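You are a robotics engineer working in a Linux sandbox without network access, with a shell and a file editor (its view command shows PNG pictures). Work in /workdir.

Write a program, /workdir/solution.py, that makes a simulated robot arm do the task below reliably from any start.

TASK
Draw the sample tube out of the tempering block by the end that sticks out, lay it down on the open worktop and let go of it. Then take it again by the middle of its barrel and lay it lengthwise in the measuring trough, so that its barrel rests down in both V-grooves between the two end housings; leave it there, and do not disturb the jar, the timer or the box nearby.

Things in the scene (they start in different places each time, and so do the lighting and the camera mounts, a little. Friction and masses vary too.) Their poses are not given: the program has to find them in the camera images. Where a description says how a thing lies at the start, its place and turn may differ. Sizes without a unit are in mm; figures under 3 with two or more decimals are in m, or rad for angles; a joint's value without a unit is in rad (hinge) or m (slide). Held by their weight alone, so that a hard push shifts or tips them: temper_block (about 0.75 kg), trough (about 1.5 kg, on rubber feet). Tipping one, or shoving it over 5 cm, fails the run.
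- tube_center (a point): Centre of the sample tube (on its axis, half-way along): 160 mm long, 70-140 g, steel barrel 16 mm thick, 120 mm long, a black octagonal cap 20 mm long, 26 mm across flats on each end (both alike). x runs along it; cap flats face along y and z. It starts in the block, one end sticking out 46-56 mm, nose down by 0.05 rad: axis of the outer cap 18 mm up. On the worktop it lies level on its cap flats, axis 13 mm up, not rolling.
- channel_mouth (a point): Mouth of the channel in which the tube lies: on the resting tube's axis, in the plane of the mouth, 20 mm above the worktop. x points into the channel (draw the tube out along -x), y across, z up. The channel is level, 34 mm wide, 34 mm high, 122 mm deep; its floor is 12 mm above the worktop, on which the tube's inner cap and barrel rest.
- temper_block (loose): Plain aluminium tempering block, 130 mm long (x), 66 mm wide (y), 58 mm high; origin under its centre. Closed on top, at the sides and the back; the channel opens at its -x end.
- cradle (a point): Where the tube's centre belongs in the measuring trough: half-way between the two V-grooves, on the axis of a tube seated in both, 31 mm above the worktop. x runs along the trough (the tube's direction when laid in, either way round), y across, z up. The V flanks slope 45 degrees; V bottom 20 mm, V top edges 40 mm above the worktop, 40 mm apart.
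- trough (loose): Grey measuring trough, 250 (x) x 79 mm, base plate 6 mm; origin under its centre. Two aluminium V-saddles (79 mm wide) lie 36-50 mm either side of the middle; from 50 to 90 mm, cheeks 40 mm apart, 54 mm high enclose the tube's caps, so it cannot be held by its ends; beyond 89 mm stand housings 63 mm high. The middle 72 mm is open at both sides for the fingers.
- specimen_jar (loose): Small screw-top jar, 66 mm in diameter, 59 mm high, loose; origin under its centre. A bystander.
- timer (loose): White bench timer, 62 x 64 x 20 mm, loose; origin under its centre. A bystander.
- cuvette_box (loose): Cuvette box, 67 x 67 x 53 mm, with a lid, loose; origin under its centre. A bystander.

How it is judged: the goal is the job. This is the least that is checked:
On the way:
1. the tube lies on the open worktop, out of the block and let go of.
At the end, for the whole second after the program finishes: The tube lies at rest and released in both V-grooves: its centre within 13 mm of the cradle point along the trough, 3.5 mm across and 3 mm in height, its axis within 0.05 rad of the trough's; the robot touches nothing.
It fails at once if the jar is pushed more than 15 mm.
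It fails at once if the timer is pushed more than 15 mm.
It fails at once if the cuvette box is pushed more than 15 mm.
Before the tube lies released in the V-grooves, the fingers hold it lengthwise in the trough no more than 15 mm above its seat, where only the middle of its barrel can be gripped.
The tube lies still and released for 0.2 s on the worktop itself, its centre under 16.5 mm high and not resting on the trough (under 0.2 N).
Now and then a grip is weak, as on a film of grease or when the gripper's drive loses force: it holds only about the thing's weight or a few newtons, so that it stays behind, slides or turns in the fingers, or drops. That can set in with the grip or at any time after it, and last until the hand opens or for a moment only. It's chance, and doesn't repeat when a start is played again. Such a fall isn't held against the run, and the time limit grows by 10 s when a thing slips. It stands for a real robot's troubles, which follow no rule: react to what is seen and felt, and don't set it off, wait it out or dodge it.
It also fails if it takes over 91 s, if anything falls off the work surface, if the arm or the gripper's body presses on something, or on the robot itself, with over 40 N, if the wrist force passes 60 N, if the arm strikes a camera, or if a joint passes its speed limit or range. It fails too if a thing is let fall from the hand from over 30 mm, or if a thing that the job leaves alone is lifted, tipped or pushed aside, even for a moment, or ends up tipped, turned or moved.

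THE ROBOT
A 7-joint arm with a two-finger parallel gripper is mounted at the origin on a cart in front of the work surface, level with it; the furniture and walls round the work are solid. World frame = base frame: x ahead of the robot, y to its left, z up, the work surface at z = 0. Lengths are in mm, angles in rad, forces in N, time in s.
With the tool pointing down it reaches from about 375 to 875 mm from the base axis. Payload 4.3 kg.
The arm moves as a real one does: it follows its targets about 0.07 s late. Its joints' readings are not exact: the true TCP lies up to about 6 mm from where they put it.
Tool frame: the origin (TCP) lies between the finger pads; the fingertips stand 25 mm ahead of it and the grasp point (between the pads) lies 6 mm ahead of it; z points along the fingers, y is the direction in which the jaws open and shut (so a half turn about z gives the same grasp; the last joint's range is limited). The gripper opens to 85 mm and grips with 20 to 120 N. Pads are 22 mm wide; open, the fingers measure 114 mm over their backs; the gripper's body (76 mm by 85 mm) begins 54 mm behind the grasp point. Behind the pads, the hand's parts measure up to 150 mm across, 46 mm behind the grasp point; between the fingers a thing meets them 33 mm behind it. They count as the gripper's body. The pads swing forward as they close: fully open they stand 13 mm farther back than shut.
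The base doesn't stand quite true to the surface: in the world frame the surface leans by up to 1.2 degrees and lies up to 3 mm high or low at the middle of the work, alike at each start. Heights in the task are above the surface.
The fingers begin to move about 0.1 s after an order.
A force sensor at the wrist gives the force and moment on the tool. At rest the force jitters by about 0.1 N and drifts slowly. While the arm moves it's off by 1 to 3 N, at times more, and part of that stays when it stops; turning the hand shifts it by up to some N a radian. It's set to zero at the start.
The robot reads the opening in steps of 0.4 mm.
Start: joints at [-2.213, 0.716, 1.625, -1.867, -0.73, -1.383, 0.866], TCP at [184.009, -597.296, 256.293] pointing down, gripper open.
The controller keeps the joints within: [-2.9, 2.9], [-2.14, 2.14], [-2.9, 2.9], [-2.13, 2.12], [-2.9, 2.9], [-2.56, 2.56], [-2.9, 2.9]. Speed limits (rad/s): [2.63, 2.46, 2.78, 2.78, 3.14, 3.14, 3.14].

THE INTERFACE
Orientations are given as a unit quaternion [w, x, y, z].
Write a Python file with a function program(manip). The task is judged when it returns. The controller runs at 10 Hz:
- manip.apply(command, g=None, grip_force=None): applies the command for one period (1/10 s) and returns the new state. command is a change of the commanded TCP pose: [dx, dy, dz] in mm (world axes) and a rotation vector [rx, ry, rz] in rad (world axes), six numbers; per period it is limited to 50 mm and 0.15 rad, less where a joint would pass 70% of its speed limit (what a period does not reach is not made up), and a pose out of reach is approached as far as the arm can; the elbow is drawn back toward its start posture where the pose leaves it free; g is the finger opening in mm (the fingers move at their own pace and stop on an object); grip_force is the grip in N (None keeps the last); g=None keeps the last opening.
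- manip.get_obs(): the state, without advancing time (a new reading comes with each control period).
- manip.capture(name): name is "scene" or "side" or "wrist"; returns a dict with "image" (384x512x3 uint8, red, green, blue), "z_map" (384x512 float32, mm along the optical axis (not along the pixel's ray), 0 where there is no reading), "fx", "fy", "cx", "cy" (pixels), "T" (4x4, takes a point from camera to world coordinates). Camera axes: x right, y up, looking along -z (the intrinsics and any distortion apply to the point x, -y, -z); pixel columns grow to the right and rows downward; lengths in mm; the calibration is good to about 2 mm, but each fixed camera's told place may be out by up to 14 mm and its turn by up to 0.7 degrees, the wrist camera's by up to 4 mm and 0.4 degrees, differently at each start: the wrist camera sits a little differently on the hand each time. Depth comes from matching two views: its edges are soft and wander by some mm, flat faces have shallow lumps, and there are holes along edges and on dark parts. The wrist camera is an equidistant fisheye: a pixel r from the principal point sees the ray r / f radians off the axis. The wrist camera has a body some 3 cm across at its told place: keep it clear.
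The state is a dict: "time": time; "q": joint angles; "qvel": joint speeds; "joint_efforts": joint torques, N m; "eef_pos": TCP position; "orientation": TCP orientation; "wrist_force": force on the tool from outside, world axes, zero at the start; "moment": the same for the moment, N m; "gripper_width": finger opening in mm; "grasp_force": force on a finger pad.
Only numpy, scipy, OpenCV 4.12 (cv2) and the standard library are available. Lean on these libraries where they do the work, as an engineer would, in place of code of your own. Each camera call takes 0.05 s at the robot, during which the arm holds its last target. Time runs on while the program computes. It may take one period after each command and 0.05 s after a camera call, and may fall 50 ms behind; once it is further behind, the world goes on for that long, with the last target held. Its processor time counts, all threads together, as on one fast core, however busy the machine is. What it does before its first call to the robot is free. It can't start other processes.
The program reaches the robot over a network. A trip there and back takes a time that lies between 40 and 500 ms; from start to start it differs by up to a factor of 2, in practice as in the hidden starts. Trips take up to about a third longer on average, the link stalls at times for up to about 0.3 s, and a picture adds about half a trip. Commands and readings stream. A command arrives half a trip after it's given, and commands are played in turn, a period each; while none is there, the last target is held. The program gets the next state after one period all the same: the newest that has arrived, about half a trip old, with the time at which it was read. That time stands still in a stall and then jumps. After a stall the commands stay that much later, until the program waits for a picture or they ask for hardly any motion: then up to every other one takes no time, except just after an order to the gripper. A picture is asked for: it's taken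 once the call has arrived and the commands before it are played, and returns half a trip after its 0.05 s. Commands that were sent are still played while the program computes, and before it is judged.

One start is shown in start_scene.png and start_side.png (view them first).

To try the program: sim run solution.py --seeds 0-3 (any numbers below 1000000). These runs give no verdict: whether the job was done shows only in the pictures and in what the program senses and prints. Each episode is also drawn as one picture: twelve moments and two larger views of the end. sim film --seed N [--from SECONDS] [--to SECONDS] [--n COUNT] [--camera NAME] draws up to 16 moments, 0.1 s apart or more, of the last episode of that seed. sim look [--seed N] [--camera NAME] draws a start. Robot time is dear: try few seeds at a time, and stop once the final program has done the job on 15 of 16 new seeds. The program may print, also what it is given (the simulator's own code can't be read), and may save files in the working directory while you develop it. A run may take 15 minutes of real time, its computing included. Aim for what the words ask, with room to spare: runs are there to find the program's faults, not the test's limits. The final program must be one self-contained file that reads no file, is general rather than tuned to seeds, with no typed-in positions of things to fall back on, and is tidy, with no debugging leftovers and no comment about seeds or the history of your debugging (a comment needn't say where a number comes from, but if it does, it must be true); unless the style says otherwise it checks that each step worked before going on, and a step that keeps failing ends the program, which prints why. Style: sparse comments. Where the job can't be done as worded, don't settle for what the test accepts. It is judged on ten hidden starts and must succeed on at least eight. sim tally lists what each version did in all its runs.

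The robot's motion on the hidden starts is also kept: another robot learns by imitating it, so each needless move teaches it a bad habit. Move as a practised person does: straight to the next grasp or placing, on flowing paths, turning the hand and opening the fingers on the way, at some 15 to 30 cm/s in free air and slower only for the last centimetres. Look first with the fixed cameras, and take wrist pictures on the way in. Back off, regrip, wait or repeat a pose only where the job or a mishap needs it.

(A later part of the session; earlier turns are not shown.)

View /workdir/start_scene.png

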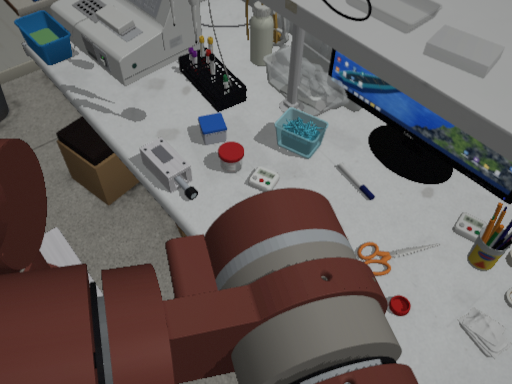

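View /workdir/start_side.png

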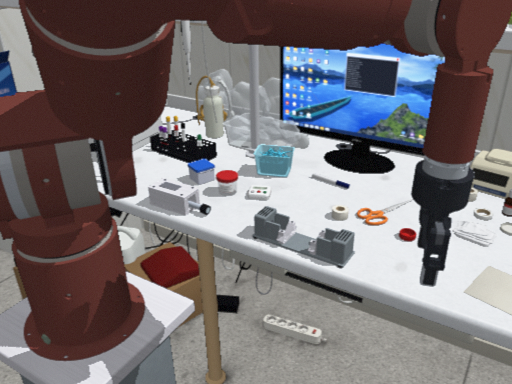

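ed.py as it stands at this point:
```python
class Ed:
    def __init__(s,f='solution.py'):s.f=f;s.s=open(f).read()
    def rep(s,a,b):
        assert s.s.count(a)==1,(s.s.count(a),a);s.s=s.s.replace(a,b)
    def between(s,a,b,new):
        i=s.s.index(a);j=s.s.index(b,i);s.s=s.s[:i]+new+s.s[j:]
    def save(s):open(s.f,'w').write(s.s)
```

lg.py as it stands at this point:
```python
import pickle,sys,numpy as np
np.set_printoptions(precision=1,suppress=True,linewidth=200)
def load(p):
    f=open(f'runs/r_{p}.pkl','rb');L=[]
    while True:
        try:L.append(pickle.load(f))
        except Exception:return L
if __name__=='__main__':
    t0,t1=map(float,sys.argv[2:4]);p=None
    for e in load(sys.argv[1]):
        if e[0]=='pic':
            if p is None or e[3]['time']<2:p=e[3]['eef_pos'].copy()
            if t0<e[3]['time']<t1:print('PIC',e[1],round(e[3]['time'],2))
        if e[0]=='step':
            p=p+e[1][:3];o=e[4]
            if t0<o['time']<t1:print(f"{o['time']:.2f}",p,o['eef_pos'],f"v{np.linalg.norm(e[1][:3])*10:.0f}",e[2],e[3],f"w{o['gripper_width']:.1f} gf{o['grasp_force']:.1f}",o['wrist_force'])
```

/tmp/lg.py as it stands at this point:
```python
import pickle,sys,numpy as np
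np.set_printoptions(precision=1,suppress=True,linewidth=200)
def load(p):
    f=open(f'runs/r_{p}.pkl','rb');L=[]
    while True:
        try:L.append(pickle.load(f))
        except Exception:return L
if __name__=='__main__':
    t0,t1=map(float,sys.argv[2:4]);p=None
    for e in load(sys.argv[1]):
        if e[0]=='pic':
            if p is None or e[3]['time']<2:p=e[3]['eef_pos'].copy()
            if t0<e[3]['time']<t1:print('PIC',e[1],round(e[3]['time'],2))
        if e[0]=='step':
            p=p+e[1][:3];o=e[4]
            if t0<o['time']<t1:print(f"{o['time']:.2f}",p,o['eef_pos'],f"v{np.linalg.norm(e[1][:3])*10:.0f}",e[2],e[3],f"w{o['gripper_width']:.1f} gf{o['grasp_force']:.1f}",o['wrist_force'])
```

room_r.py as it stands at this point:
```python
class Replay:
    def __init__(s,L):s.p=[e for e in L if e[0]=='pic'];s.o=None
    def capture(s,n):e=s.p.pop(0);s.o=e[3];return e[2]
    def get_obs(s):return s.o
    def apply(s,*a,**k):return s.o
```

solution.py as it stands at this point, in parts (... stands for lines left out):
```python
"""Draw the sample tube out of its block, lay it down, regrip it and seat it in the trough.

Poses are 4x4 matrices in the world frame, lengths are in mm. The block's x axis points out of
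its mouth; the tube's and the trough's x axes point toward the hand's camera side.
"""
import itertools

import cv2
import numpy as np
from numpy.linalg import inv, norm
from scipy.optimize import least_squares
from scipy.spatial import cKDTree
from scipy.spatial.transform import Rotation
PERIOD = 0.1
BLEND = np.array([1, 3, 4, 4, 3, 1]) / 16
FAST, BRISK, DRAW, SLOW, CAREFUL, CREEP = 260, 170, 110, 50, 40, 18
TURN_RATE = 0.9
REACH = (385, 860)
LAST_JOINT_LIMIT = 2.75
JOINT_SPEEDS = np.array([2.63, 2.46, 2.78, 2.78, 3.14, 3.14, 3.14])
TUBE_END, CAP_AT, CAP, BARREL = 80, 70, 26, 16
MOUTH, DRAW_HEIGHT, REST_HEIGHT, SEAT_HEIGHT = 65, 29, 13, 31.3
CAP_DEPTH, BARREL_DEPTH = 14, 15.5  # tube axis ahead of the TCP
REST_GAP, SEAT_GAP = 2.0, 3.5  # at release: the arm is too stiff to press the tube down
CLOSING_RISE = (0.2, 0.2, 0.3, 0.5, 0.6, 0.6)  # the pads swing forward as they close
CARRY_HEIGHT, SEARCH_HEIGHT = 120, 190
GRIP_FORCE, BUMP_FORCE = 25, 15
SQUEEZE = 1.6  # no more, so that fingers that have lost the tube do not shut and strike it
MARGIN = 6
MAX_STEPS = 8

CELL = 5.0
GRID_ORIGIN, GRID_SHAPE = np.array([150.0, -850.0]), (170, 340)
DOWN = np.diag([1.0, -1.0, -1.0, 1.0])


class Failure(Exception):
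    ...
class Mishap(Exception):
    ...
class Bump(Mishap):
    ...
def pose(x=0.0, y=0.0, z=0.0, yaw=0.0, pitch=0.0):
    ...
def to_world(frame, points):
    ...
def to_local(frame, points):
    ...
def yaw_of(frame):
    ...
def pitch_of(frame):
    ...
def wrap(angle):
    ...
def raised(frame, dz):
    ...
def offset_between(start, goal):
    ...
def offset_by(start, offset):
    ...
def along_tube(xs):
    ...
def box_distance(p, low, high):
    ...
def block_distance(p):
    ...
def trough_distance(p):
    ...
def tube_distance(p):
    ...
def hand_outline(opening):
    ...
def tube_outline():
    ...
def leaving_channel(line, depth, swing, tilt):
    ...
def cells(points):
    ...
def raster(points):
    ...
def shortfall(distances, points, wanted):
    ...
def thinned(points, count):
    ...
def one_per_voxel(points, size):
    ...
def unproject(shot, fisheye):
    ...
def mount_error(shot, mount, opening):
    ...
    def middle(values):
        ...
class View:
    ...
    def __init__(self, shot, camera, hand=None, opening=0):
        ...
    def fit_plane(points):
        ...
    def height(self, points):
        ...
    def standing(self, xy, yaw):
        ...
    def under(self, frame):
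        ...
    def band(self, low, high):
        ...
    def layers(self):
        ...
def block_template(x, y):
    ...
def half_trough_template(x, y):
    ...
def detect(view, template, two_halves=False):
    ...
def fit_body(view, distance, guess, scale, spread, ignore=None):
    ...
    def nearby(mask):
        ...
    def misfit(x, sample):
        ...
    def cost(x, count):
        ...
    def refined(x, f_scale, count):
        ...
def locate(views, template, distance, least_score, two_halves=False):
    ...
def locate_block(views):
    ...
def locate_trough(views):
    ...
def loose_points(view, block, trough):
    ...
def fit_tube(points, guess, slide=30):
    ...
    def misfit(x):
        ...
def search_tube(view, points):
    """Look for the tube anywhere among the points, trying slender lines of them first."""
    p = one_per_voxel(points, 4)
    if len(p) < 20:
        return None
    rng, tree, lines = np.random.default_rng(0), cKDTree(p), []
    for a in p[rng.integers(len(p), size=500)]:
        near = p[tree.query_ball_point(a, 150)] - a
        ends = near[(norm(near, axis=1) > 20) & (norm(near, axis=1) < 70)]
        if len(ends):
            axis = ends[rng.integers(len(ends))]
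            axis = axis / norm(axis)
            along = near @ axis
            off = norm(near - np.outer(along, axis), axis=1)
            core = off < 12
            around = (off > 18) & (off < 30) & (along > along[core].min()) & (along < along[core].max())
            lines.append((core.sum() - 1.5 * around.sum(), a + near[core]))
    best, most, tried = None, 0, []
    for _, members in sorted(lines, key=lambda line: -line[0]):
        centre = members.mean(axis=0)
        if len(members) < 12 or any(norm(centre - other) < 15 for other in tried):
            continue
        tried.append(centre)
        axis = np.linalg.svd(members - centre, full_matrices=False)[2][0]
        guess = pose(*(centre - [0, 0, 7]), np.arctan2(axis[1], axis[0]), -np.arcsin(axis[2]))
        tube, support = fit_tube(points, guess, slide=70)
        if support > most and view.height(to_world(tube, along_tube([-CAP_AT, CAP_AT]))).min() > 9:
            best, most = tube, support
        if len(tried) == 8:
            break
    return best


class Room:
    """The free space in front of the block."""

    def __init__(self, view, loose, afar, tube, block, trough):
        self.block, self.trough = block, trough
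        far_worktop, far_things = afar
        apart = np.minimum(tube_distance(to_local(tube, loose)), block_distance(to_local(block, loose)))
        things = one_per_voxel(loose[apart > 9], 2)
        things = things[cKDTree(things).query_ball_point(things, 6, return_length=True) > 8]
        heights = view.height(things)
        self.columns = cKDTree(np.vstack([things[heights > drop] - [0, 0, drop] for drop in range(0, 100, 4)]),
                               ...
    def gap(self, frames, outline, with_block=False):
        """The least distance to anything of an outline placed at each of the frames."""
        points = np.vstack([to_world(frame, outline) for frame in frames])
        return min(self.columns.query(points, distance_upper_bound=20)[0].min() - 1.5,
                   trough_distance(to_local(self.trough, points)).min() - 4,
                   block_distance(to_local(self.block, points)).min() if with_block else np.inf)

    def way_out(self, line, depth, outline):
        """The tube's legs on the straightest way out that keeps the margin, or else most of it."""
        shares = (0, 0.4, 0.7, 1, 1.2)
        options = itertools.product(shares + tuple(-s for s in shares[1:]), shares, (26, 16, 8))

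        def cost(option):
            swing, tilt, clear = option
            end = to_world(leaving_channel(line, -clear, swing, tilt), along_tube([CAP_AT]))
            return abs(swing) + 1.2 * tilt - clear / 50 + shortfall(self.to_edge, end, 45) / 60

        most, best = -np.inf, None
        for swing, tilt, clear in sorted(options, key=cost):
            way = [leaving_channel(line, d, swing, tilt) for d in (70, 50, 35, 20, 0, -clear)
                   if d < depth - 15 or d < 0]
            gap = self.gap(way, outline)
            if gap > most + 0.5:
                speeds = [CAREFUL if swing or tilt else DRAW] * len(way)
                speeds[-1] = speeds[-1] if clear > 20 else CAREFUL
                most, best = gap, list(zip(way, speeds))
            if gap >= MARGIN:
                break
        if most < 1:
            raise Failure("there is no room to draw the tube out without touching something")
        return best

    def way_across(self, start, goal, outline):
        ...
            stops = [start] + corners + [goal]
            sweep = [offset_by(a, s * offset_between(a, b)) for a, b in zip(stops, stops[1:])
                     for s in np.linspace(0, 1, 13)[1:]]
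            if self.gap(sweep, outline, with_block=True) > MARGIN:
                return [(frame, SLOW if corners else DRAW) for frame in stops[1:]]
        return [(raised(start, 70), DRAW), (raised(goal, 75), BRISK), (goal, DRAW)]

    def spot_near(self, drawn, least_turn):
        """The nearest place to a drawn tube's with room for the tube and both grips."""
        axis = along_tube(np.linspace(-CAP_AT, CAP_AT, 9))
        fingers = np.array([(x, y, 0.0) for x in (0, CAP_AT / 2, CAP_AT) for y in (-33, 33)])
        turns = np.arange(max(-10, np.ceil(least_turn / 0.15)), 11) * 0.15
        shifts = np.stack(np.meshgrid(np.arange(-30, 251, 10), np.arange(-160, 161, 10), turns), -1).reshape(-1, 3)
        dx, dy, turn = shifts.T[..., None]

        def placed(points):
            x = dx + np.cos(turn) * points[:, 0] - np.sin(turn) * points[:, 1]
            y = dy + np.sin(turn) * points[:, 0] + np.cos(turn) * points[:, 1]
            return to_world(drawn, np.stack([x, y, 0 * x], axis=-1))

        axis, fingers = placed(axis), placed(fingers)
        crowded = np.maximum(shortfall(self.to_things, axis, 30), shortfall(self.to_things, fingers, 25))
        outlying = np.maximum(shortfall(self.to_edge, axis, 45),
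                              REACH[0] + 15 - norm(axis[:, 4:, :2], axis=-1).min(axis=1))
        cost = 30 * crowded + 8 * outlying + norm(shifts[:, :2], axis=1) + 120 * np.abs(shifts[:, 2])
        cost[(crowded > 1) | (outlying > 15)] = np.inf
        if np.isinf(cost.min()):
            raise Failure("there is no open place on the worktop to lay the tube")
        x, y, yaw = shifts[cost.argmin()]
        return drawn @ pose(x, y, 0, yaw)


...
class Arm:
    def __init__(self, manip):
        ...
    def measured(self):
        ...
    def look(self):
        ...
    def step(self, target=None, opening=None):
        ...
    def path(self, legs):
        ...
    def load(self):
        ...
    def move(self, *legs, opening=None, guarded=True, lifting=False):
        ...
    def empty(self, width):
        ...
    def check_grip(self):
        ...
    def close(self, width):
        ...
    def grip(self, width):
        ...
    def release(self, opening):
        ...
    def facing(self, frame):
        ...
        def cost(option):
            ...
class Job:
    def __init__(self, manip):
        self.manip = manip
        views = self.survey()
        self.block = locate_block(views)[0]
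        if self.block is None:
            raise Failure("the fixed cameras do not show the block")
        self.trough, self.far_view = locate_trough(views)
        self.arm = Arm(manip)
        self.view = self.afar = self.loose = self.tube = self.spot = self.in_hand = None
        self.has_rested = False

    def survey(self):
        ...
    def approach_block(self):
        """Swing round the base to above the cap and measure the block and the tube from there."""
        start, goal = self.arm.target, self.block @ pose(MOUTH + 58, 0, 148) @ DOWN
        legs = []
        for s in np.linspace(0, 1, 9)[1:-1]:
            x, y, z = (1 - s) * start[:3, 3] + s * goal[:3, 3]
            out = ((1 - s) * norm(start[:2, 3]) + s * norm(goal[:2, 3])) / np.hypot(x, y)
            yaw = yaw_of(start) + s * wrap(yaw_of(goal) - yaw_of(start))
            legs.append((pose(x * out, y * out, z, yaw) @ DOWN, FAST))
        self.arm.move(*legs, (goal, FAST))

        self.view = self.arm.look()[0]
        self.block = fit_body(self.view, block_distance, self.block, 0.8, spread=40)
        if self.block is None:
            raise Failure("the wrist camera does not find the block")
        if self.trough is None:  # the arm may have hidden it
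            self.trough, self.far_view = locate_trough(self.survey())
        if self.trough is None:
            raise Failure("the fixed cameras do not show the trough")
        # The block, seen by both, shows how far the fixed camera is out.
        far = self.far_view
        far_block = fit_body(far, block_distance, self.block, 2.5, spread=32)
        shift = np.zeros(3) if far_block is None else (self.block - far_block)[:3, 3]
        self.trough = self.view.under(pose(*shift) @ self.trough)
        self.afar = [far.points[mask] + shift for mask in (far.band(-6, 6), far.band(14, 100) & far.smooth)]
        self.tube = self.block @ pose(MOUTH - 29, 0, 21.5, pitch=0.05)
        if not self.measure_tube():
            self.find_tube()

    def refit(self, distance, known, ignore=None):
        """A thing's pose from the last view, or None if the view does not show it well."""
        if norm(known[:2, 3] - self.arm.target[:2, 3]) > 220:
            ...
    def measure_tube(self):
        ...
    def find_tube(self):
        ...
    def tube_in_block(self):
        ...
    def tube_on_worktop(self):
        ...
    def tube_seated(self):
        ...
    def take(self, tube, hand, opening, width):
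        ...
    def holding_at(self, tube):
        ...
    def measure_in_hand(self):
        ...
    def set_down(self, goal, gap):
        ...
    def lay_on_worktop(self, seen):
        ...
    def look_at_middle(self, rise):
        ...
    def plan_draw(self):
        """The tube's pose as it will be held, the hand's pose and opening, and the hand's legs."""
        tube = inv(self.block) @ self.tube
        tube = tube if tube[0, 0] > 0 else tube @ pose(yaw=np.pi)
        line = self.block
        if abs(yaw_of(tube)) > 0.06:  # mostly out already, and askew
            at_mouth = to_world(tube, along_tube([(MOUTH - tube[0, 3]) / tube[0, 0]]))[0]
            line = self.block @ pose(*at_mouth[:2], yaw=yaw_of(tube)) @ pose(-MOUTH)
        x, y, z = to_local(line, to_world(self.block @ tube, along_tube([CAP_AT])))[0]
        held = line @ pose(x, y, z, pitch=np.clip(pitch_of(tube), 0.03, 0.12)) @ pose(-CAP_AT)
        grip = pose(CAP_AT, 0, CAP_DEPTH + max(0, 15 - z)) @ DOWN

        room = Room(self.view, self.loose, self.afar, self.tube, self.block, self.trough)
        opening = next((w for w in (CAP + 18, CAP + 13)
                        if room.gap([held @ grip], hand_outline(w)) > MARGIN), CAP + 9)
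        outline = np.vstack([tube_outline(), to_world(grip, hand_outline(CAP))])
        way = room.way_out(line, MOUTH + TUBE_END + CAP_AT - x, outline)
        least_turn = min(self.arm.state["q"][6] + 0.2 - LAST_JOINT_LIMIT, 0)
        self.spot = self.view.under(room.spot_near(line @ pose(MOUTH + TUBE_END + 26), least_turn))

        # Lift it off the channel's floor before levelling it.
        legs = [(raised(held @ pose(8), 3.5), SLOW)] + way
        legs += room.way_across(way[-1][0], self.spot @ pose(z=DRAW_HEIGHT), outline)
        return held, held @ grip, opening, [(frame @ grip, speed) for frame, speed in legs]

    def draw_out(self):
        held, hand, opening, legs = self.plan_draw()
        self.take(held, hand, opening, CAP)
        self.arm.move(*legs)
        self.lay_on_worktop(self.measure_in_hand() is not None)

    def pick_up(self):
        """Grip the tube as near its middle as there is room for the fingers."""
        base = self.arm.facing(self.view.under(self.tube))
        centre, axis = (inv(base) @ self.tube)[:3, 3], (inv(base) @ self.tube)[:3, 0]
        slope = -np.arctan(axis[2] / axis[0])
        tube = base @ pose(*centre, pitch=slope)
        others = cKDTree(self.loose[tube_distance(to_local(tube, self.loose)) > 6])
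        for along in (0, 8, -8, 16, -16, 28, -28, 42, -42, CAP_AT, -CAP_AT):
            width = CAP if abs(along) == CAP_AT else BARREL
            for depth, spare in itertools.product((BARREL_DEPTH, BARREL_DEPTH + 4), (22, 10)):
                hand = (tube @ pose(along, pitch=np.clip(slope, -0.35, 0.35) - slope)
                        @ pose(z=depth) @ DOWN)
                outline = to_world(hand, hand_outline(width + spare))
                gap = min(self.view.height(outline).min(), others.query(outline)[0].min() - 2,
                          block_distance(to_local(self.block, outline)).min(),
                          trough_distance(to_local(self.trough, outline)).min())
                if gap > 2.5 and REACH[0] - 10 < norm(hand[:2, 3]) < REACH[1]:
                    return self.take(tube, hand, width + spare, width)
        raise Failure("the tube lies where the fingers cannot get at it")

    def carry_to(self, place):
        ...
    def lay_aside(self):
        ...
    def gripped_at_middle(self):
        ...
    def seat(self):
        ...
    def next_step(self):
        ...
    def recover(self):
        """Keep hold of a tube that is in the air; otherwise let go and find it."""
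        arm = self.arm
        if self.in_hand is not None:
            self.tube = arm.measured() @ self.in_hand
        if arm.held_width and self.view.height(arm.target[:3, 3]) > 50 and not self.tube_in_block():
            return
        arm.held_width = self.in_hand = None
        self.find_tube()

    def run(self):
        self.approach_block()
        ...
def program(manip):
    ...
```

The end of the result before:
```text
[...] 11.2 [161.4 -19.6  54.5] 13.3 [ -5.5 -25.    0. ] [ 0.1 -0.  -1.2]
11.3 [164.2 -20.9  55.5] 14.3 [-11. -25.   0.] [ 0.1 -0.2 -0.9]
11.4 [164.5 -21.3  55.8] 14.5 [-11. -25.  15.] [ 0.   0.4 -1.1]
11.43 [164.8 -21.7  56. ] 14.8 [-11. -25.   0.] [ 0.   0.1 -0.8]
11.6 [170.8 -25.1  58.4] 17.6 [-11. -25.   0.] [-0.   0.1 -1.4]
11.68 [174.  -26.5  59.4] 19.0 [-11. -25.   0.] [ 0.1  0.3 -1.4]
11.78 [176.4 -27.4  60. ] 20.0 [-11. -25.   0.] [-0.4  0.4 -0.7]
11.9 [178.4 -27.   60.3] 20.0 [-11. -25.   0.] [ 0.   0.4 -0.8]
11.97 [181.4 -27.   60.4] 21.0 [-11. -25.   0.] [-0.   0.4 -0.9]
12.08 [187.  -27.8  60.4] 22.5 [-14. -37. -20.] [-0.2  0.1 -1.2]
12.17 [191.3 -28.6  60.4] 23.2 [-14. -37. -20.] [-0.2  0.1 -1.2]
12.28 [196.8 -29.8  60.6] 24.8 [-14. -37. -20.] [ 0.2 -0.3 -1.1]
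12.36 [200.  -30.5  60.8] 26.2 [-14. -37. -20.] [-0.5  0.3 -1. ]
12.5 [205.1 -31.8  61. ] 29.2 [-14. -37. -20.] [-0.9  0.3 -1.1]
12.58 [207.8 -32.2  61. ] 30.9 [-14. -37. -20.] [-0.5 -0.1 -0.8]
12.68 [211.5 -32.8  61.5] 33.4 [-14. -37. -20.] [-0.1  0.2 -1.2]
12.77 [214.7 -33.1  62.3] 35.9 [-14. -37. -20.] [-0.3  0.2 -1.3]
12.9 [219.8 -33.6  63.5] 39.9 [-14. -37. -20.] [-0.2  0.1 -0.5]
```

```bash
cd /workdir && cp solution.py v20.py && python3 - <<'E'
from ed import Ed
e=Ed()
e.rep('''    """The free space in front of the block."""

    def __init__(self, view, loose, afar, tube, block, trough):
        self.block, self.trough = block, trough
''','''    """The free space in front of the block, for a tube held at its cap by the given grip."""

    def __init__(self, view, loose, afar, tube, block, trough, grip):
        self.view, self.block, self.trough, self.grip = view, block, trough, grip
        self.laden = np.vstack([hand_outline(CAP), to_local(grip, tube_outline())])
''')
e.between('    def way_out(self','    def spot_near','''    def gap_along(self, stops, with_block=False):
        """The least distance to anything of the hand and the tube on the way through its stops."""
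        hands, frames = [stop @ self.grip for stop in stops], []
        for start, goal in zip(hands, hands[1:]):
            leg = offset_between(start, goal)
            count = int((norm(leg[:3]) + TUBE_END * norm(leg[3:])) / 10) + 1
            frames += [offset_by(start, leg * (i + 1) / count) for i in range(count)]
        return self.gap(frames, self.laden, with_block)

    def way_out(self, line, held):
        """The tube's legs on the straightest way out that keeps the margin, or else most of it."""
        depth = MOUTH + TUBE_END - to_local(line, held[:3, 3])[0]
        depths = [d for d in (70, 50, 35, 20, 0) if d < depth - 15]
        shares = (0, 0.4, 0.7, 1, 1.2)
        options = itertools.product(shares + tuple(-s for s in shares[1:]), shares, (26, 16, 8))

        def cost(option):
            swing, tilt, clear = option
            end = to_world(leaving_channel(line, -clear, swing, tilt), along_tube([CAP_AT]))
            return abs(swing) + 1.2 * tilt - clear / 50 + shortfall(self.to_edge, end, 45) / 60

        @functools.lru_cache(None)
        def to_mouth(swing, tilt):
            # Lift it off the channel's floor first; angle it before it moves ahead.
            way = ([raised(held, 3.5), leaving_channel(line, depth, swing, tilt)] if swing or tilt
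                   else [raised(held @ pose(8), 3.5)])
            way += [leaving_channel(line, d, swing, tilt) for d in depths]
            return way, self.gap_along(way)

        most, best = -np.inf, None
        for swing, tilt, clear in sorted(options, key=cost):
            way, gap = to_mouth(swing, tilt)
            if gap <= most + 0.5:
                continue
            end = leaving_channel(line, -clear, swing, tilt)
            gap = min(gap, self.gap_along([way[-1], end]))
            if gap > most + 0.5:
                speed = CAREFUL if swing or tilt else DRAW
                most, best = gap, ([(way[0], SLOW)] + [(stop, speed) for stop in way[1:]]
                                   + [(end, speed if clear > 20 else CAREFUL)])
            if gap >= MARGIN:
                break
        if most < 1:
            raise Failure("there is no room to draw the tube out without touching something")
        return best

    def way_across(self, start, goal):
        """The tube's legs to over its place: low if there is room, or else over everything."""
        x, y, _ = to_local(start, goal[:3, 3])
        for corners in ([], [start @ pose(0, y)], [start @ pose(x)]):
            if self.gap_along([start] + corners + [goal], with_block=True) > MARGIN:
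                return [(stop, SLOW if corners else DRAW) for stop in corners + [goal]]
        return [(raised(start, 70), DRAW), (raised(goal, 75), BRISK), (goal, DRAW)]

''')
e.between('''        if np.isinf(cost.min()):''','''

# Robot''','''        open_hand = hand_outline(CAP + 18)
        for i in np.argsort(cost)[:min(np.isfinite(cost).sum(), 400)]:
            x, y, yaw = shifts[i]
            spot = self.view.under(drawn @ pose(x, y, 0, yaw))
            grips = [spot @ pose(along, 0, REST_HEIGHT + CAP_DEPTH) @ DOWN for along in (0, CAP_AT)]
            if self.gap(grips, open_hand, with_block=True) > MARGIN:
                return spot
        raise Failure("there is no open place on the worktop to lay the tube")
''')
e.between('''        room = Room(self.view''','''    def draw_out''','''        room = Room(self.view, self.loose, self.afar, self.tube, self.block, self.trough, grip)
        opening = next((w for w in (CAP + 18, CAP + 13)
                        if room.gap([held @ grip], hand_outline(w)) > MARGIN), CAP + 9)
        legs = room.way_out(line, held)
        least_turn = min(self.arm.state["q"][6] + 0.2 - LAST_JOINT_LIMIT, 0)
        self.spot = room.spot_near(line @ pose(MOUTH + TUBE_END + 26), least_turn)
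        legs += room.way_across(legs[-1][0], self.spot @ pose(z=DRAW_HEIGHT))
        return held, held @ grip, opening, [(frame @ grip, speed) for frame, speed in legs]

''')
e.rep("import itertools\n","import functools\nimport itertools\n")
e.save()
E
cat > plans.py <<'E'
from lg import *
import importlib,time,glob
from room_r import Replay
mods=[importlib.import_module(m) for m in ('v20','solution')]
ps=sys.argv[1:] or [f[7:-4] for f in sorted(glob.glob('runs/r_*'),key=lambda f:int(f[7:-4]))]
for p in ps:
    for M in mods:
        S=lambda T:np.r_[T[:3,3],M.yaw_of(T)*100,M.pitch_of(T)*100]
        keep={};old=M.Room.__init__
        def init(s,*a):old(s,*a);keep['r']=s
        M.Room.__init__=init
        try:
            j=M.Job(Replay(load(p)));j.approach_block();t=time.process_time();held,hand,op,legs=j.plan_draw();t=time.process_time()-t
        except Exception as ex:print(p,M.__name__,repr(ex));continue
        finally:M.Room.__init__=old
        r=keep['r'];j.arm.target=hand;path=j.arm.path(legs)
        o=np.vstack([M.hand_outline(26),M.to_world(M.inv(hand)@held,M.tube_outline())])
        grips=[j.spot@M.pose(a,0,27)@M.DOWN for a in (0,70)]
        print(p,f"{M.__name__:9s} path gap {r.gap(path,o):5.1f} spot gap {r.gap(grips,M.hand_outline(44),True):5.1f} open {op} steps {len(path)}",[s for _,s in legs][1:],S(M.inv(j.block)@j.spot)[[0,1,3]],round(t,2))
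E
python3 plans.py
```

```text
1496 v20       path gap  43.4 spot gap  36.4 open 44 steps 19 [110, 110, 110, 110, 110, 110, 110] [171.  -0.  -0.] 0.28
1496 solution  path gap  43.4 spot gap  36.4 open 44 steps 19 [110, 110, 110, 110, 110, 110, 110] [171.  -0.  -0.] 0.33
1497 v20       path gap 178.0 spot gap   8.3 open 44 steps 19 [110, 110, 110, 110, 110, 110, 110] [171.  -0.   0.] 0.32
1497 solution  path gap 178.0 spot gap   8.3 open 44 steps 19 [110, 110, 110, 110, 110, 110, 110] [171.  -0.   0.] 0.33
1591 v20       path gap  62.7 spot gap  57.9 open 44 steps 19 [110, 110, 110, 110, 110, 110, 110] [171.   0.   0.] 0.29
1591 solution  path gap  62.7 spot gap  57.9 open 44 steps 19 [110, 110, 110, 110, 110, 110, 110] [171.   0.   0.] 0.3
1675 v20       path gap 178.0 spot gap   8.1 open 44 steps 19 [110, 110, 110, 110, 110, 110, 110] [171.   0.   0.] 0.35
1675 solution  path gap 178.0 spot gap   8.1 open 44 steps 19 [110, 110, 110, 110, 110, 110, 110] [171.   0.   0.] 0.35
1676 v20       path gap  43.4 spot gap  36.4 open 44 steps 19 [110, 110, 110, 110, 110, 110, 110] [171.   0.  -0.] 0.3
1676 solution  path gap  43.4 spot gap  36.4 open 44 steps 19 [110, 110, 110, 110, 110, 110, 110] [171.   0.  -0.] 0.32
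1677 v20       path gap  62.7 spot gap  58.0 open 44 steps 19 [110, 110, 110, 110, 110, 110, 110] [171.  -0.   0.] 0.32
1677 solution  path gap  62.7 spot gap  58.0 open 44 steps 19 [110, 110, 110, 110, 110, 110, 110] [171.  -0.   0.] 0.29
1770 v20       path gap  79.5 spot gap  66.2 open 44 steps 18 [110, 110, 110, 110, 110, 110, 110] [171.   0.   0.] 0.3
1770 solution  path gap  79.5 spot gap  66.2 open 44 steps 18 [110, 110, 110, 110, 110, 110, 110] [171.   0.   0.] 0.29
1816 v20       path gap  12.0 spot gap   0.0 open 44 steps 37 [110, 110, 110, 110, 110, 40, 110, 170, 110] [141.  30. -45.] 0.34
1816 solution  path gap  12.2 spot gap   8.0 open 44 steps 45 [110, 110, 110, 110, 110, 40, 110, 170, 110] [221. 160. 120.] 0.46
1847 v20       path gap  62.9 spot gap  57.7 open 44 steps 20 [110, 110, 110, 110, 110, 110, 110] [171.  20.   0.] 0.3
1847 solution  path gap  62.9 spot gap  57.7 open 44 steps 20 [110, 110, 110, 110, 110, 110, 110] [171.  20.   0.] 0.28
1891 v20       path gap  58.3 spot gap  53.5 open 44 steps 20 [110, 110, 110, 110, 110, 110, 110] [171.  10.   0.] 0.29
1891 solution  path gap  58.3 spot gap  53.5 open 44 steps 20 [110, 110, 110, 110, 110, 110, 110] [171.  10.   0.] 0.29
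1960 v20       path gap   6.4 spot gap   4.3 open 44 steps 83 [40, 40, 40, 40, 40, 40, 50, 50] [271.  60. -15.] 1.04
1960 solution  path gap   6.5 spot gap  10.8 open 44 steps 60 [40, 40, 40, 40, 40, 40, 40, 110] [271.  70.   0.] 1.16
2967 v20       path gap   6.1 spot gap   4.9 open 44 steps 56 [40, 40, 40, 40, 40, 40, 110] [271.  70.   0.] 0.98
2967 solution  path gap   7.2 spot gap   8.0 open 44 steps 92 [40, 40, 40, 40, 40, 40, 40, 50, 50] [291.  60. -15.] 1.18
2986 v20       path gap   7.5 spot gap   6.4 open 44 steps 41 [40, 40, 40, 40, 40, 40, 110] [171. -30.   0.] 0.36
2986 solution  path gap   7.5 spot gap   6.4 open 44 steps 44 [40, 40, 40, 40, 40, 40, 40, 110] [171. -30.   0.] 0.35
3006 v20       path gap  24.0 spot gap   8.0 open 44 steps 19 [110, 110, 110, 110, 110, 110, 110] [171.   0.   0.] 0.3
3006 solution  path gap  24.0 spot gap   8.0 open 44 steps 19 [110, 110, 110, 110, 110, 110, 110] [171.   0.   0.] 0.32
3029 v20       path gap   9.2 spot gap   7.3 open 44 steps 36 [110, 110, 110, 110, 110, 40, 110, 170, 110] [141.  70.   0.] 0.37
3029 solution  path gap   9.2 spot gap   7.3 open 44 steps 36 [110, 110, 110, 110, 110, 40, 110, 170, 110] [141.  70.   0.] 0.3
3160 v20       path gap   7.4 spot gap   4.8 open 44 steps 56 [40, 40, 40, 40, 40, 40, 110] [271.  70.   0.] 1.04
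3160 solution  path gap   7.3 spot gap   6.1 open 44 steps 92 [40, 40, 40, 40, 40, 40, 40, 50, 50] [291.  50. -30.] 1.23
3179 v20       path gap   8.5 spot gap   7.0 open 44 steps 36 [110, 110, 110, 110, 110, 40, 110, 170, 110] [141.  70.   0.] 0.37
3179 solution  path gap   8.5 spot gap   7.0 open 44 steps 36 [110, 110, 110, 110, 110, 40, 110, 170, 110] [141.  70.   0.] 0.33
3253 v20       path gap   2.2 spot gap   1.3 open 39 steps 41 [40, 40, 40, 40, 40, 40, 110] [171. -20.   0.] 0.34
3253 solution  path gap   7.2 spot gap   7.7 open 39 steps 45 [40, 40, 40, 40, 40, 40, 40, 110] [191. -20.   0.] 0.37
3254 v20       path gap  46.7 spot gap   6.4 open 44 steps 19 [110, 110, 110, 110, 110, 110, 110] [171.   0.   0.] 0.32
3254 solution  path gap  46.7 spot gap   6.4 open 44 steps 19 [110, 110, 110, 110, 110, 110, 110] [171.   0.   0.] 0.28
3424 v20       path gap  43.2 spot gap  35.9 open 44 steps 19 [110, 110, 110, 110, 110, 110, 110] [171.   0.   0.] 0.32
3424 solution  path gap  43.2 spot gap  35.9 open 44 steps 19 [110, 110, 110, 110, 110, 110, 110] [171.   0.   0.] 0.3
3443 v20       path gap 122.9 spot gap  15.3 open 44 steps 19 [110, 110, 110, 110, 110, 110, 110] [171.   0.   0.] 0.27
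3443 solution  path gap 122.9 spot gap  15.3 open 44 steps 19 [110, 110, 110, 110, 110, 110, 110] [171.   0.   0.] 0.3
3698 v20       path gap   8.2 spot gap   2.1 open 44 steps 22 [110, 110, 110, 110, 110, 40, 110] [161.   0.  15.] 0.31
3698 solution  path gap   8.6 spot gap   7.0 open 44 steps 22 [110, 110, 110, 110, 110, 40, 110] [161. -10. -15.] 0.32
3857 v20       path gap 103.7 spot gap   5.9 open 44 steps 19 [110, 110, 110, 110, 110, 110, 110] [171.   0.   0.] 0.3
3857 solution  path gap 103.4 spot gap  13.3 open 44 steps 20 [110, 110, 110, 110, 110, 110, 110] [171. -10.   0.] 0.31
3858 v20       path gap  51.5 spot gap  45.4 open 44 steps 40 [40, 40, 40, 40, 40, 40, 110] [171. -40.   0.] 0.32
3858 solution  path gap  51.5 spot gap  45.4 open 44 steps 43 [40, 40, 40, 40, 40, 40, 40, 110] [171. -40.   0.] 0.36
3859 v20       path gap  49.4 spot gap  43.8 open 44 steps 19 [110, 110, 110, 110, 110, 110, 110] [171.  -0.   0.] 0.31
3859 solution  path gap  49.4 spot gap  43.8 open 44 steps 19 [110, 110, 110, 110, 110, 110, 110] [171.  -0.   0.] 0.31
4514 v20       path gap  -0.6 spot gap   0.1 open 44 steps 44 [40, 40, 40, 40, 40, 40, 110] [201. -30.   0.] 0.51
4514 solution  path gap   8.1 spot gap   6.1 open 44 steps 48 [40, 40, 40, 40, 40, 40, 40, 110] [211. -30.   0.] 0.62
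```

```bash
cd /workdir && cat > pm.py <<'E'
from lg import *
from solution import *
from room_r import Replay
keep={};old=Room.__init__
def init(s,*a):old(s,*a);keep['r']=s
Room.__init__=init
ims=[]
for p in sys.argv[1:]:
    j=Job(Replay(load(p)));j.approach_block();held,hand,op,legs=j.plan_draw();r=keep['r']
    im=np.dstack([r.to_things*3,r.to_edge*3,(r.to_things==0)*255]).clip(0,255).astype(np.uint8)
    im=cv2.resize(im,None,fx=5,fy=5,interpolation=0)
    px=lambda P:((P[:,:2]-GRID_ORIGIN)/CELL*5).astype(int)[:,::-1]
    cv2.polylines(im,[px(np.array([hand[:3,3]]+[f[:3,3] for f,_ in legs])).astype(np.int32)],False,(255,0,255),2)
    a,b=px(to_world(j.spot,along_tube([-80,80])));cv2.line(im,tuple(map(int,a)),tuple(map(int,b)),(255,255,255),3)
    ims.append(im[175:575,500:1150][::-1,::-1])
cv2.imwrite('m.png',np.vstack([np.hstack(ims[i:i+2]) for i in range(0,len(ims),2)]))
E
python3 pm.py 1816 2967 3698 4514
cat > og.py <<'E'
from lg import *
from solution import *
from room_r import Replay
import glob
for p in [f[7:-4] for f in sorted(glob.glob('runs/r_*'),key=lambda f:int(f[7:-4]))]:
  try:
    j=Job(Replay(load(p)));j.approach_block();j.plan_draw();j.manip.p.pop(0);j.arm.target=j.manip.p[0][2]['T']@j.arm.camera_to_hand
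    j.view=j.arm.look()[0];j.tube=j.view.under(j.arm.target)@pose(z=13)
    if not j.measure_tube() or not j.tube_on_worktop():continue
    tube=j.arm.facing(j.view.under(j.tube))@pose(z=13)
    O=j.loose[tube_distance(to_local(tube,j.loose))>6];o=to_world(tube@pose(z=BARREL_DEPTH)@DOWN,hand_outline(38));d,i=cKDTree(O).query(o)
    print(p,round(d.min(),1),to_local(tube,O[i[d.argmin()]]),'trough',round(trough_distance(to_local(j.trough,o)).min(),1))
  except Exception as e:print(p,repr(e))
E
python3 og.py
```

View /workdir/m.png

```text
1496 40.4 [-49.8  98.1  45.2] trough 111.3
1497 13.1 [21.3 67.7 46.3] trough 249.3
1591 IndexError('list index out of range')
1675 13.8 [26.8 65.2 46.8] trough 249.5
1676 52.2 [-40.  111.2  43.7] trough 110.8
1677 59.6 [-44.7 118.1  40.9] trough 133.3
1816 39.9 [80.3 66.3 52.8] trough 26.5
1847 81.7 [-55.1 141.4  44.4] trough 134.4
1891 43.2 [-76.7  81.3  45.5] trough 129.2
1960 12.7 [21.4 38.2  2.3] trough 154.8
2967 IndexError('list index out of range')
2986 12.0 [24.8 64.2 47. ] trough 206.8
3006 40.3 [-4.1 88.2 26.3] trough 73.9
3029 37.5 [-25.4  65.7  -0.4] trough 59.3
3160 17.5 [-22.4 -57.1  26.9] trough 95.2
3179 38.4 [-74.5 -75.   47. ] trough 56.5
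3253 20.3 [-13.3  61.4  23.8] trough 159.1
3254 18.5 [25.3 71.8 44.3] trough 113.5
3424 IndexError('pop from empty list')
3443 IndexError('pop from empty list')
3698 51.9 [-83.5  86.9  43.5] trough 52.5
3857 23.3 [-0.1 67.7 25.4] trough 174.6
3858 50.8 [38.  78.   5.5] trough 119.4
3859 52.9 [-25.6 112.4  45.2] trough 115.0
4514 17.3 [-10.9  57.9  25.4] trough 119.4
```

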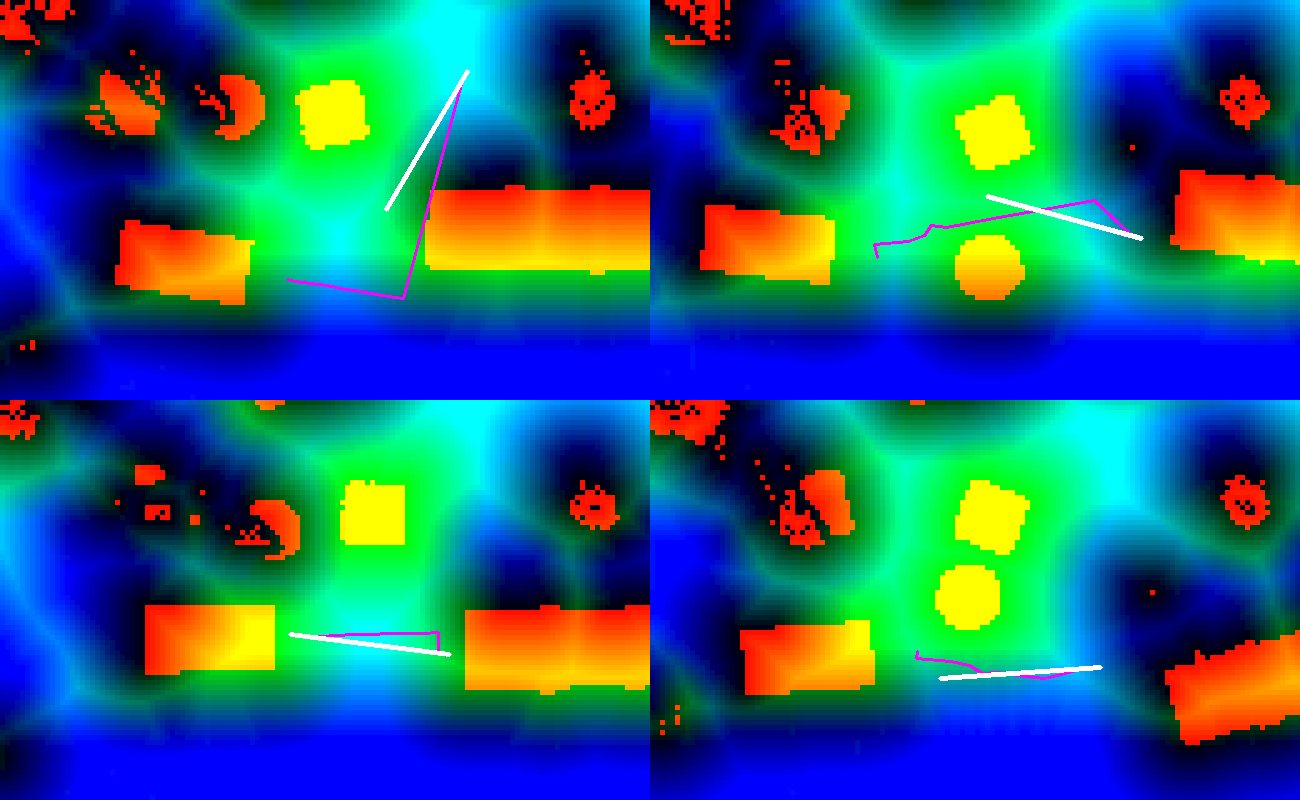

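```bash
cd /workdir && python3 - <<'E'
from ed import Ed
e=Ed()
e.rep('''        room = Room(self.view, self.loose, self.afar, self.tube, self.block, self.trough, grip)
''','''        self.room = room = Room(self.view, self.loose, self.afar, self.tube, self.block, self.trough, grip)
''')
e.rep("self.view = self.afar = self.loose = self.tube = self.spot = self.in_hand = None","self.view = self.afar = self.loose = self.room = self.tube = self.spot = self.in_hand = None")
e.rep('''            self.find_tube()

    def refit''','''            self.find_tube()
        if not self.tube_in_block():
            raise Failure("the tube is not in the block")

    def refit''')
e.rep('''        others = cKDTree(self.loose[tube_distance(to_local(tube, self.loose)) > 6])
''','''        others = cKDTree(self.loose[tube_distance(to_local(tube, self.loose)) > 6]), self.room.columns
''')
e.rep('''                gap = min(self.view.height(outline).min(), others.query(outline)[0].min() - 2,
''','''                gap = min(self.view.height(outline).min(),
                          *(tree.query(outline, distance_upper_bound=20)[0].min() - 3 for tree in others),
''')
e.save()
E
cat > sweep.py <<'E'
from lg import *
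from solution import *
from room_r import Replay
import time
j=Job(Replay(load(4514)));j.approach_block();L0=to_local(j.block,j.loose)
jar=np.hypot(L0[:,0]-165.6,L0[:,1]-49.4)<38;timer=(np.hypot(L0[:,0]-175,L0[:,1]-125)<55)&~jar
far=to_local(j.block,j.afar[1]);j.afar[1]=j.afar[1][np.hypot(far[:,0]-170,far[:,1]-80)>110]
def true(P,c):
    P=to_local(j.block,P);q=np.stack([np.hypot(P[:,0]-c[0],P[:,1]-c[1])-33,P[:,2]-59],1)
    return (norm(np.maximum(q,0),axis=1)+np.minimum(q.max(1),0)).min()
print('     ',*[f'{x:>18d}' for x in (150,165,180,200,220,250,280)])
for y in (80,70,60,50,40,30,20,10,0):
    row=[]
    for x in (150,165,180,200,220,250,280):
        L=L0.copy();L[jar,:2]+=(x-165.6,y-49.4);j.loose=to_world(j.block,L[~timer]);t=time.process_time()
        try:held,hand,op,legs=j.plan_draw()
        except Failure as f:row.append('no way' if 'draw' in str(f) else 'no spot');continue
        t=time.process_time()-t;j.arm.target=hand;path=j.arm.path(legs)
        a=true(to_world(hand,hand_outline(op)),(x,y));b=true(np.vstack([to_world(f,j.room.laden) for f in path]),(x,y))
        c=true(np.vstack([to_world(j.spot@pose(a,0,27)@DOWN,hand_outline(44)) for a in (0,70)]),(x,y))
        row.append(f'{a:.0f}/{b:.1f}/{c:.0f} {len(path)} {t:.1f}')
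    print(f'{y:5d}',*[f'{r:>18s}' for r in row])
E
python3 sweep.py
```

```text
                     150                165                180                200                220                250                280
   80     5/5.0/4 20 0.3    12/7.7/9 20 0.3    17/9.3/9 20 0.3   23/9.5/10 20 0.3    38/9.5/4 20 0.3   65/10.8/9 20 0.3   94/19.4/8 19 0.3
   70     0/3.2/4 43 0.3     9/9.2/9 43 0.3   17/10.1/9 43 0.4   21/13.2/4 43 0.4   36/15.1/4 43 0.3   64/18.1/9 43 0.4   94/14.5/8 20 0.3
   60   -4/-3.4/6 49 1.3     7/6.7/7 46 0.4    17/9.3/9 45 0.4    21/7.9/4 43 0.3    37/9.3/4 43 0.3   64/10.7/9 44 0.4   94/13.4/8 22 0.3
   50             no way     6/6.9/6 48 0.7    17/7.4/4 48 0.5    21/7.9/4 45 0.4   37/10.7/4 45 0.3    65/4.9/4 46 0.3    94/7.9/8 22 0.2
   40             no way     6/6.3/6 51 1.0    17/9.3/9 50 0.6   21/7.2/13 68 0.5   36/12.5/9 68 0.5    64/9.3/4 47 0.3  94/10.6/10 20 0.2
   30             no way             no way    17/5.3/4 56 0.9   22/10.0/6 68 0.7    37/7.3/9 68 0.5   65/11.9/9 68 0.5  94/11.8/12 24 0.3
   20             no way             no way             no way   21/7.0/10 69 0.8    36/6.2/9 69 0.6    64/6.6/9 67 0.4  94/11.8/11 24 0.2
   10             no way             no way             no way   22/4.1/10 71 1.0    37/7.3/9 69 0.7   65/13.1/8 79 0.5  94/11.6/12 24 0.3
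    0             no way             no way             no way             no way    36/8.0/9 55 0.8   64/12.6/8 77 0.5   94/6.3/11 26 0.2
```

```bash
cd /workdir && python3 - <<'E'
from ed import Ed
e=Ed()
e.rep("distance_upper_bound=20)[0].min() - 1.5,","distance_upper_bound=20)[0].min() - SOFT_EDGE,")
e.rep('''                          *(tree.query(outline, distance_upper_bound=20)[0].min() - 3 for tree in others),
''','''                          *(tree.query(outline)[0].min() - SOFT_EDGE for tree in others),
''')
e.rep("MARGIN = 6\n","MARGIN, LEAST_MARGIN = 6, 1\nSOFT_EDGE = 3.5  # things reach this far beyond their clean depth readings\n")
e.rep("if most < 1:","if most < LEAST_MARGIN:")
e.rep('''        opening = next((w for w in (CAP + 18, CAP + 13)
                        if room.gap([held @ grip], hand_outline(w)) > MARGIN), CAP + 9)
''','''        for opening, margin in ((CAP + 18, MARGIN), (CAP + 13, MARGIN), (CAP + 9, LEAST_MARGIN)):
            if room.gap([held @ grip], hand_outline(opening)) > margin:
                break
        else:
            raise Failure("there is no room for the fingers at the tube's cap")
''')
e.save()
E
sed -i "s/'no way' if 'draw' in str(f) else 'no spot'/'no way' if 'draw' in str(f) else 'no grip' if 'cap' in str(f) else 'no spot'/" sweep.py; python3 sweep.py; python3 plans.py | grep -v v20
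python3 - <<'E'
from lg import *
from solution import *
from room_r import Replay
import time
j=Job(Replay(load(4514)));j.approach_block();j.plan_draw()
o=to_world(j.spot@pose(z=28)@DOWN,hand_outline(38));t=time.process_time();j.room.columns.query(o);print(time.process_time()-t)
o=to_world(j.trough@pose(z=28)@DOWN,hand_outline(38));t=time.process_time();j.room.columns.query(o);print(time.process_time()-t)
E
```

```text
                     150                165                180                200                220                250                280
   80     5/8.4/9 43 0.2    12/7.7/9 20 0.2    17/9.3/9 20 0.2   23/9.5/10 20 0.2    38/9.5/9 20 0.2   65/10.8/9 20 0.2   94/19.4/8 19 0.2
   70            no grip     9/9.2/9 43 0.2   17/10.1/9 43 0.2  21/13.2/10 43 0.2   36/15.1/9 43 0.2   64/18.1/9 43 0.2   94/14.5/8 20 0.2
   60            no grip    7/8.6/10 46 0.3    17/9.3/9 45 0.3   21/12.8/9 45 0.3   37/9.3/10 44 0.2   64/10.7/9 44 0.2   94/13.4/8 22 0.2
   50            no grip    6/6.9/10 48 0.3   17/11.9/9 49 0.3    21/8.9/8 49 0.3  37/10.7/10 44 0.3   65/15.0/9 45 0.3    94/9.1/8 20 0.2
   40            no grip     6/6.4/9 52 0.7    17/9.3/9 50 0.5  21/10.5/13 66 0.4   36/12.5/9 68 0.4    64/9.3/9 66 0.3  94/10.6/10 20 0.2
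   30            no grip             no way   17/5.3/13 72 0.8  22/10.0/10 68 0.5   37/11.5/9 69 0.5   65/11.9/9 68 0.4  94/11.8/12 24 0.2
   20            no grip             no way             no way   21/8.1/10 71 0.8    36/8.6/9 68 0.5   64/14.6/9 82 0.4  94/11.8/11 24 0.2
   10            no grip             no way             no way   22/4.1/10 71 0.8    37/7.3/9 69 0.6   65/13.1/9 80 0.4  94/11.6/12 24 0.2
    0            no grip             no way             no way             no way   36/10.9/9 55 0.7   64/12.7/9 78 0.4  94/11.6/11 24 0.2
1496 solution  path gap  43.4 spot gap  36.4 open 44 steps 19 [110, 110, 110, 110, 110, 110, 110] [171.  -0.  -0.] 0.18
1497 solution  path gap 178.0 spot gap   6.3 open 44 steps 19 [110, 110, 110, 110, 110, 110, 110] [171.  -0.   0.] 0.2
1591 solution  path gap  62.7 spot gap  57.9 open 44 steps 19 [110, 110, 110, 110, 110, 110, 110] [171.   0.   0.] 0.18
1675 solution  path gap 178.0 spot gap   6.1 open 44 steps 19 [110, 110, 110, 110, 110, 110, 110] [171.   0.   0.] 0.2
1676 solution  path gap  43.4 spot gap  36.4 open 44 steps 19 [110, 110, 110, 110, 110, 110, 110] [171.   0.  -0.] 0.18
1677 solution  path gap  62.7 spot gap  58.0 open 44 steps 19 [110, 110, 110, 110, 110, 110, 110] [171.  -0.   0.] 0.18
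1770 solution  path gap  79.5 spot gap  66.2 open 44 steps 18 [110, 110, 110, 110, 110, 110, 110] [171.   0.   0.] 0.18
1816 solution  path gap  12.2 spot gap   8.0 open 44 steps 45 [110, 110, 110, 110, 110, 40, 110, 170, 110] [221. 160. 120.] 0.28
1847 solution  path gap  62.9 spot gap  57.7 open 44 steps 20 [110, 110, 110, 110, 110, 110, 110] [171.  20.   0.] 0.19
1891 solution  path gap  58.3 spot gap  53.5 open 44 steps 20 [110, 110, 110, 110, 110, 110, 110] [171.  10.   0.] 0.2
1960 solution  path gap   8.4 spot gap   8.8 open 44 steps 61 [40, 40, 40, 40, 40, 40, 40, 110] [271.  70.   0.] 0.69
2967 solution  path gap   8.5 spot gap   8.0 open 44 steps 93 [40, 40, 40, 40, 40, 40, 40, 50, 50] [291.  60. -15.] 0.75
2986 solution  path gap   6.2 spot gap  11.6 open 44 steps 47 [40, 40, 40, 40, 40, 40, 40, 110] [171. -40.   0.] 0.27
3006 solution  path gap  24.0 spot gap   8.0 open 44 steps 19 [110, 110, 110, 110, 110, 110, 110] [171.   0.   0.] 0.18
3029 solution  path gap   9.2 spot gap   7.3 open 44 steps 36 [110, 110, 110, 110, 110, 40, 110, 170, 110] [141.  70.   0.] 0.22
3160 solution  path gap   8.2 spot gap   9.0 open 44 steps 61 [40, 40, 40, 40, 40, 40, 40, 110] [271.  70.  15.] 0.67
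3179 solution  path gap   8.5 spot gap   7.0 open 44 steps 36 [110, 110, 110, 110, 110, 40, 110, 170, 110] [141.  70.   0.] 0.22
3253 solution  path gap   7.6 spot gap   7.8 open 35 steps 47 [40, 40, 40, 40, 40, 40, 40, 110] [171. -30.   0.] 0.24
3254 solution  path gap  47.3 spot gap  12.0 open 44 steps 20 [110, 110, 110, 110, 110, 110, 110] [171. -10.   0.] 0.25
3424 solution  path gap  43.2 spot gap  35.9 open 44 steps 19 [110, 110, 110, 110, 110, 110, 110] [171.   0.   0.] 0.19
3443 solution  path gap 122.9 spot gap  13.3 open 44 steps 19 [110, 110, 110, 110, 110, 110, 110] [171.   0.   0.] 0.19
3698 solution  path gap   8.6 spot gap   7.0 open 44 steps 22 [110, 110, 110, 110, 110, 40, 110] [161. -10. -15.] 0.19
3857 solution  path gap 103.4 spot gap  11.3 open 44 steps 20 [110, 110, 110, 110, 110, 110, 110] [171. -10.   0.] 0.21
3858 solution  path gap  51.5 spot gap  45.4 open 44 steps 43 [40, 40, 40, 40, 40, 40, 40, 110] [171. -40.   0.] 0.23
3859 solution  path gap  49.4 spot gap  43.8 open 44 steps 19 [110, 110, 110, 110, 110, 110, 110] [171.  -0.   0.] 0.19
4514 solution  path gap   6.1 spot gap   8.2 open 35 steps 48 [40, 40, 40, 40, 40, 40, 40, 110] [211. -40.   0.] 0.37
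0.0023363520000003746
0.0025927709999997717
```

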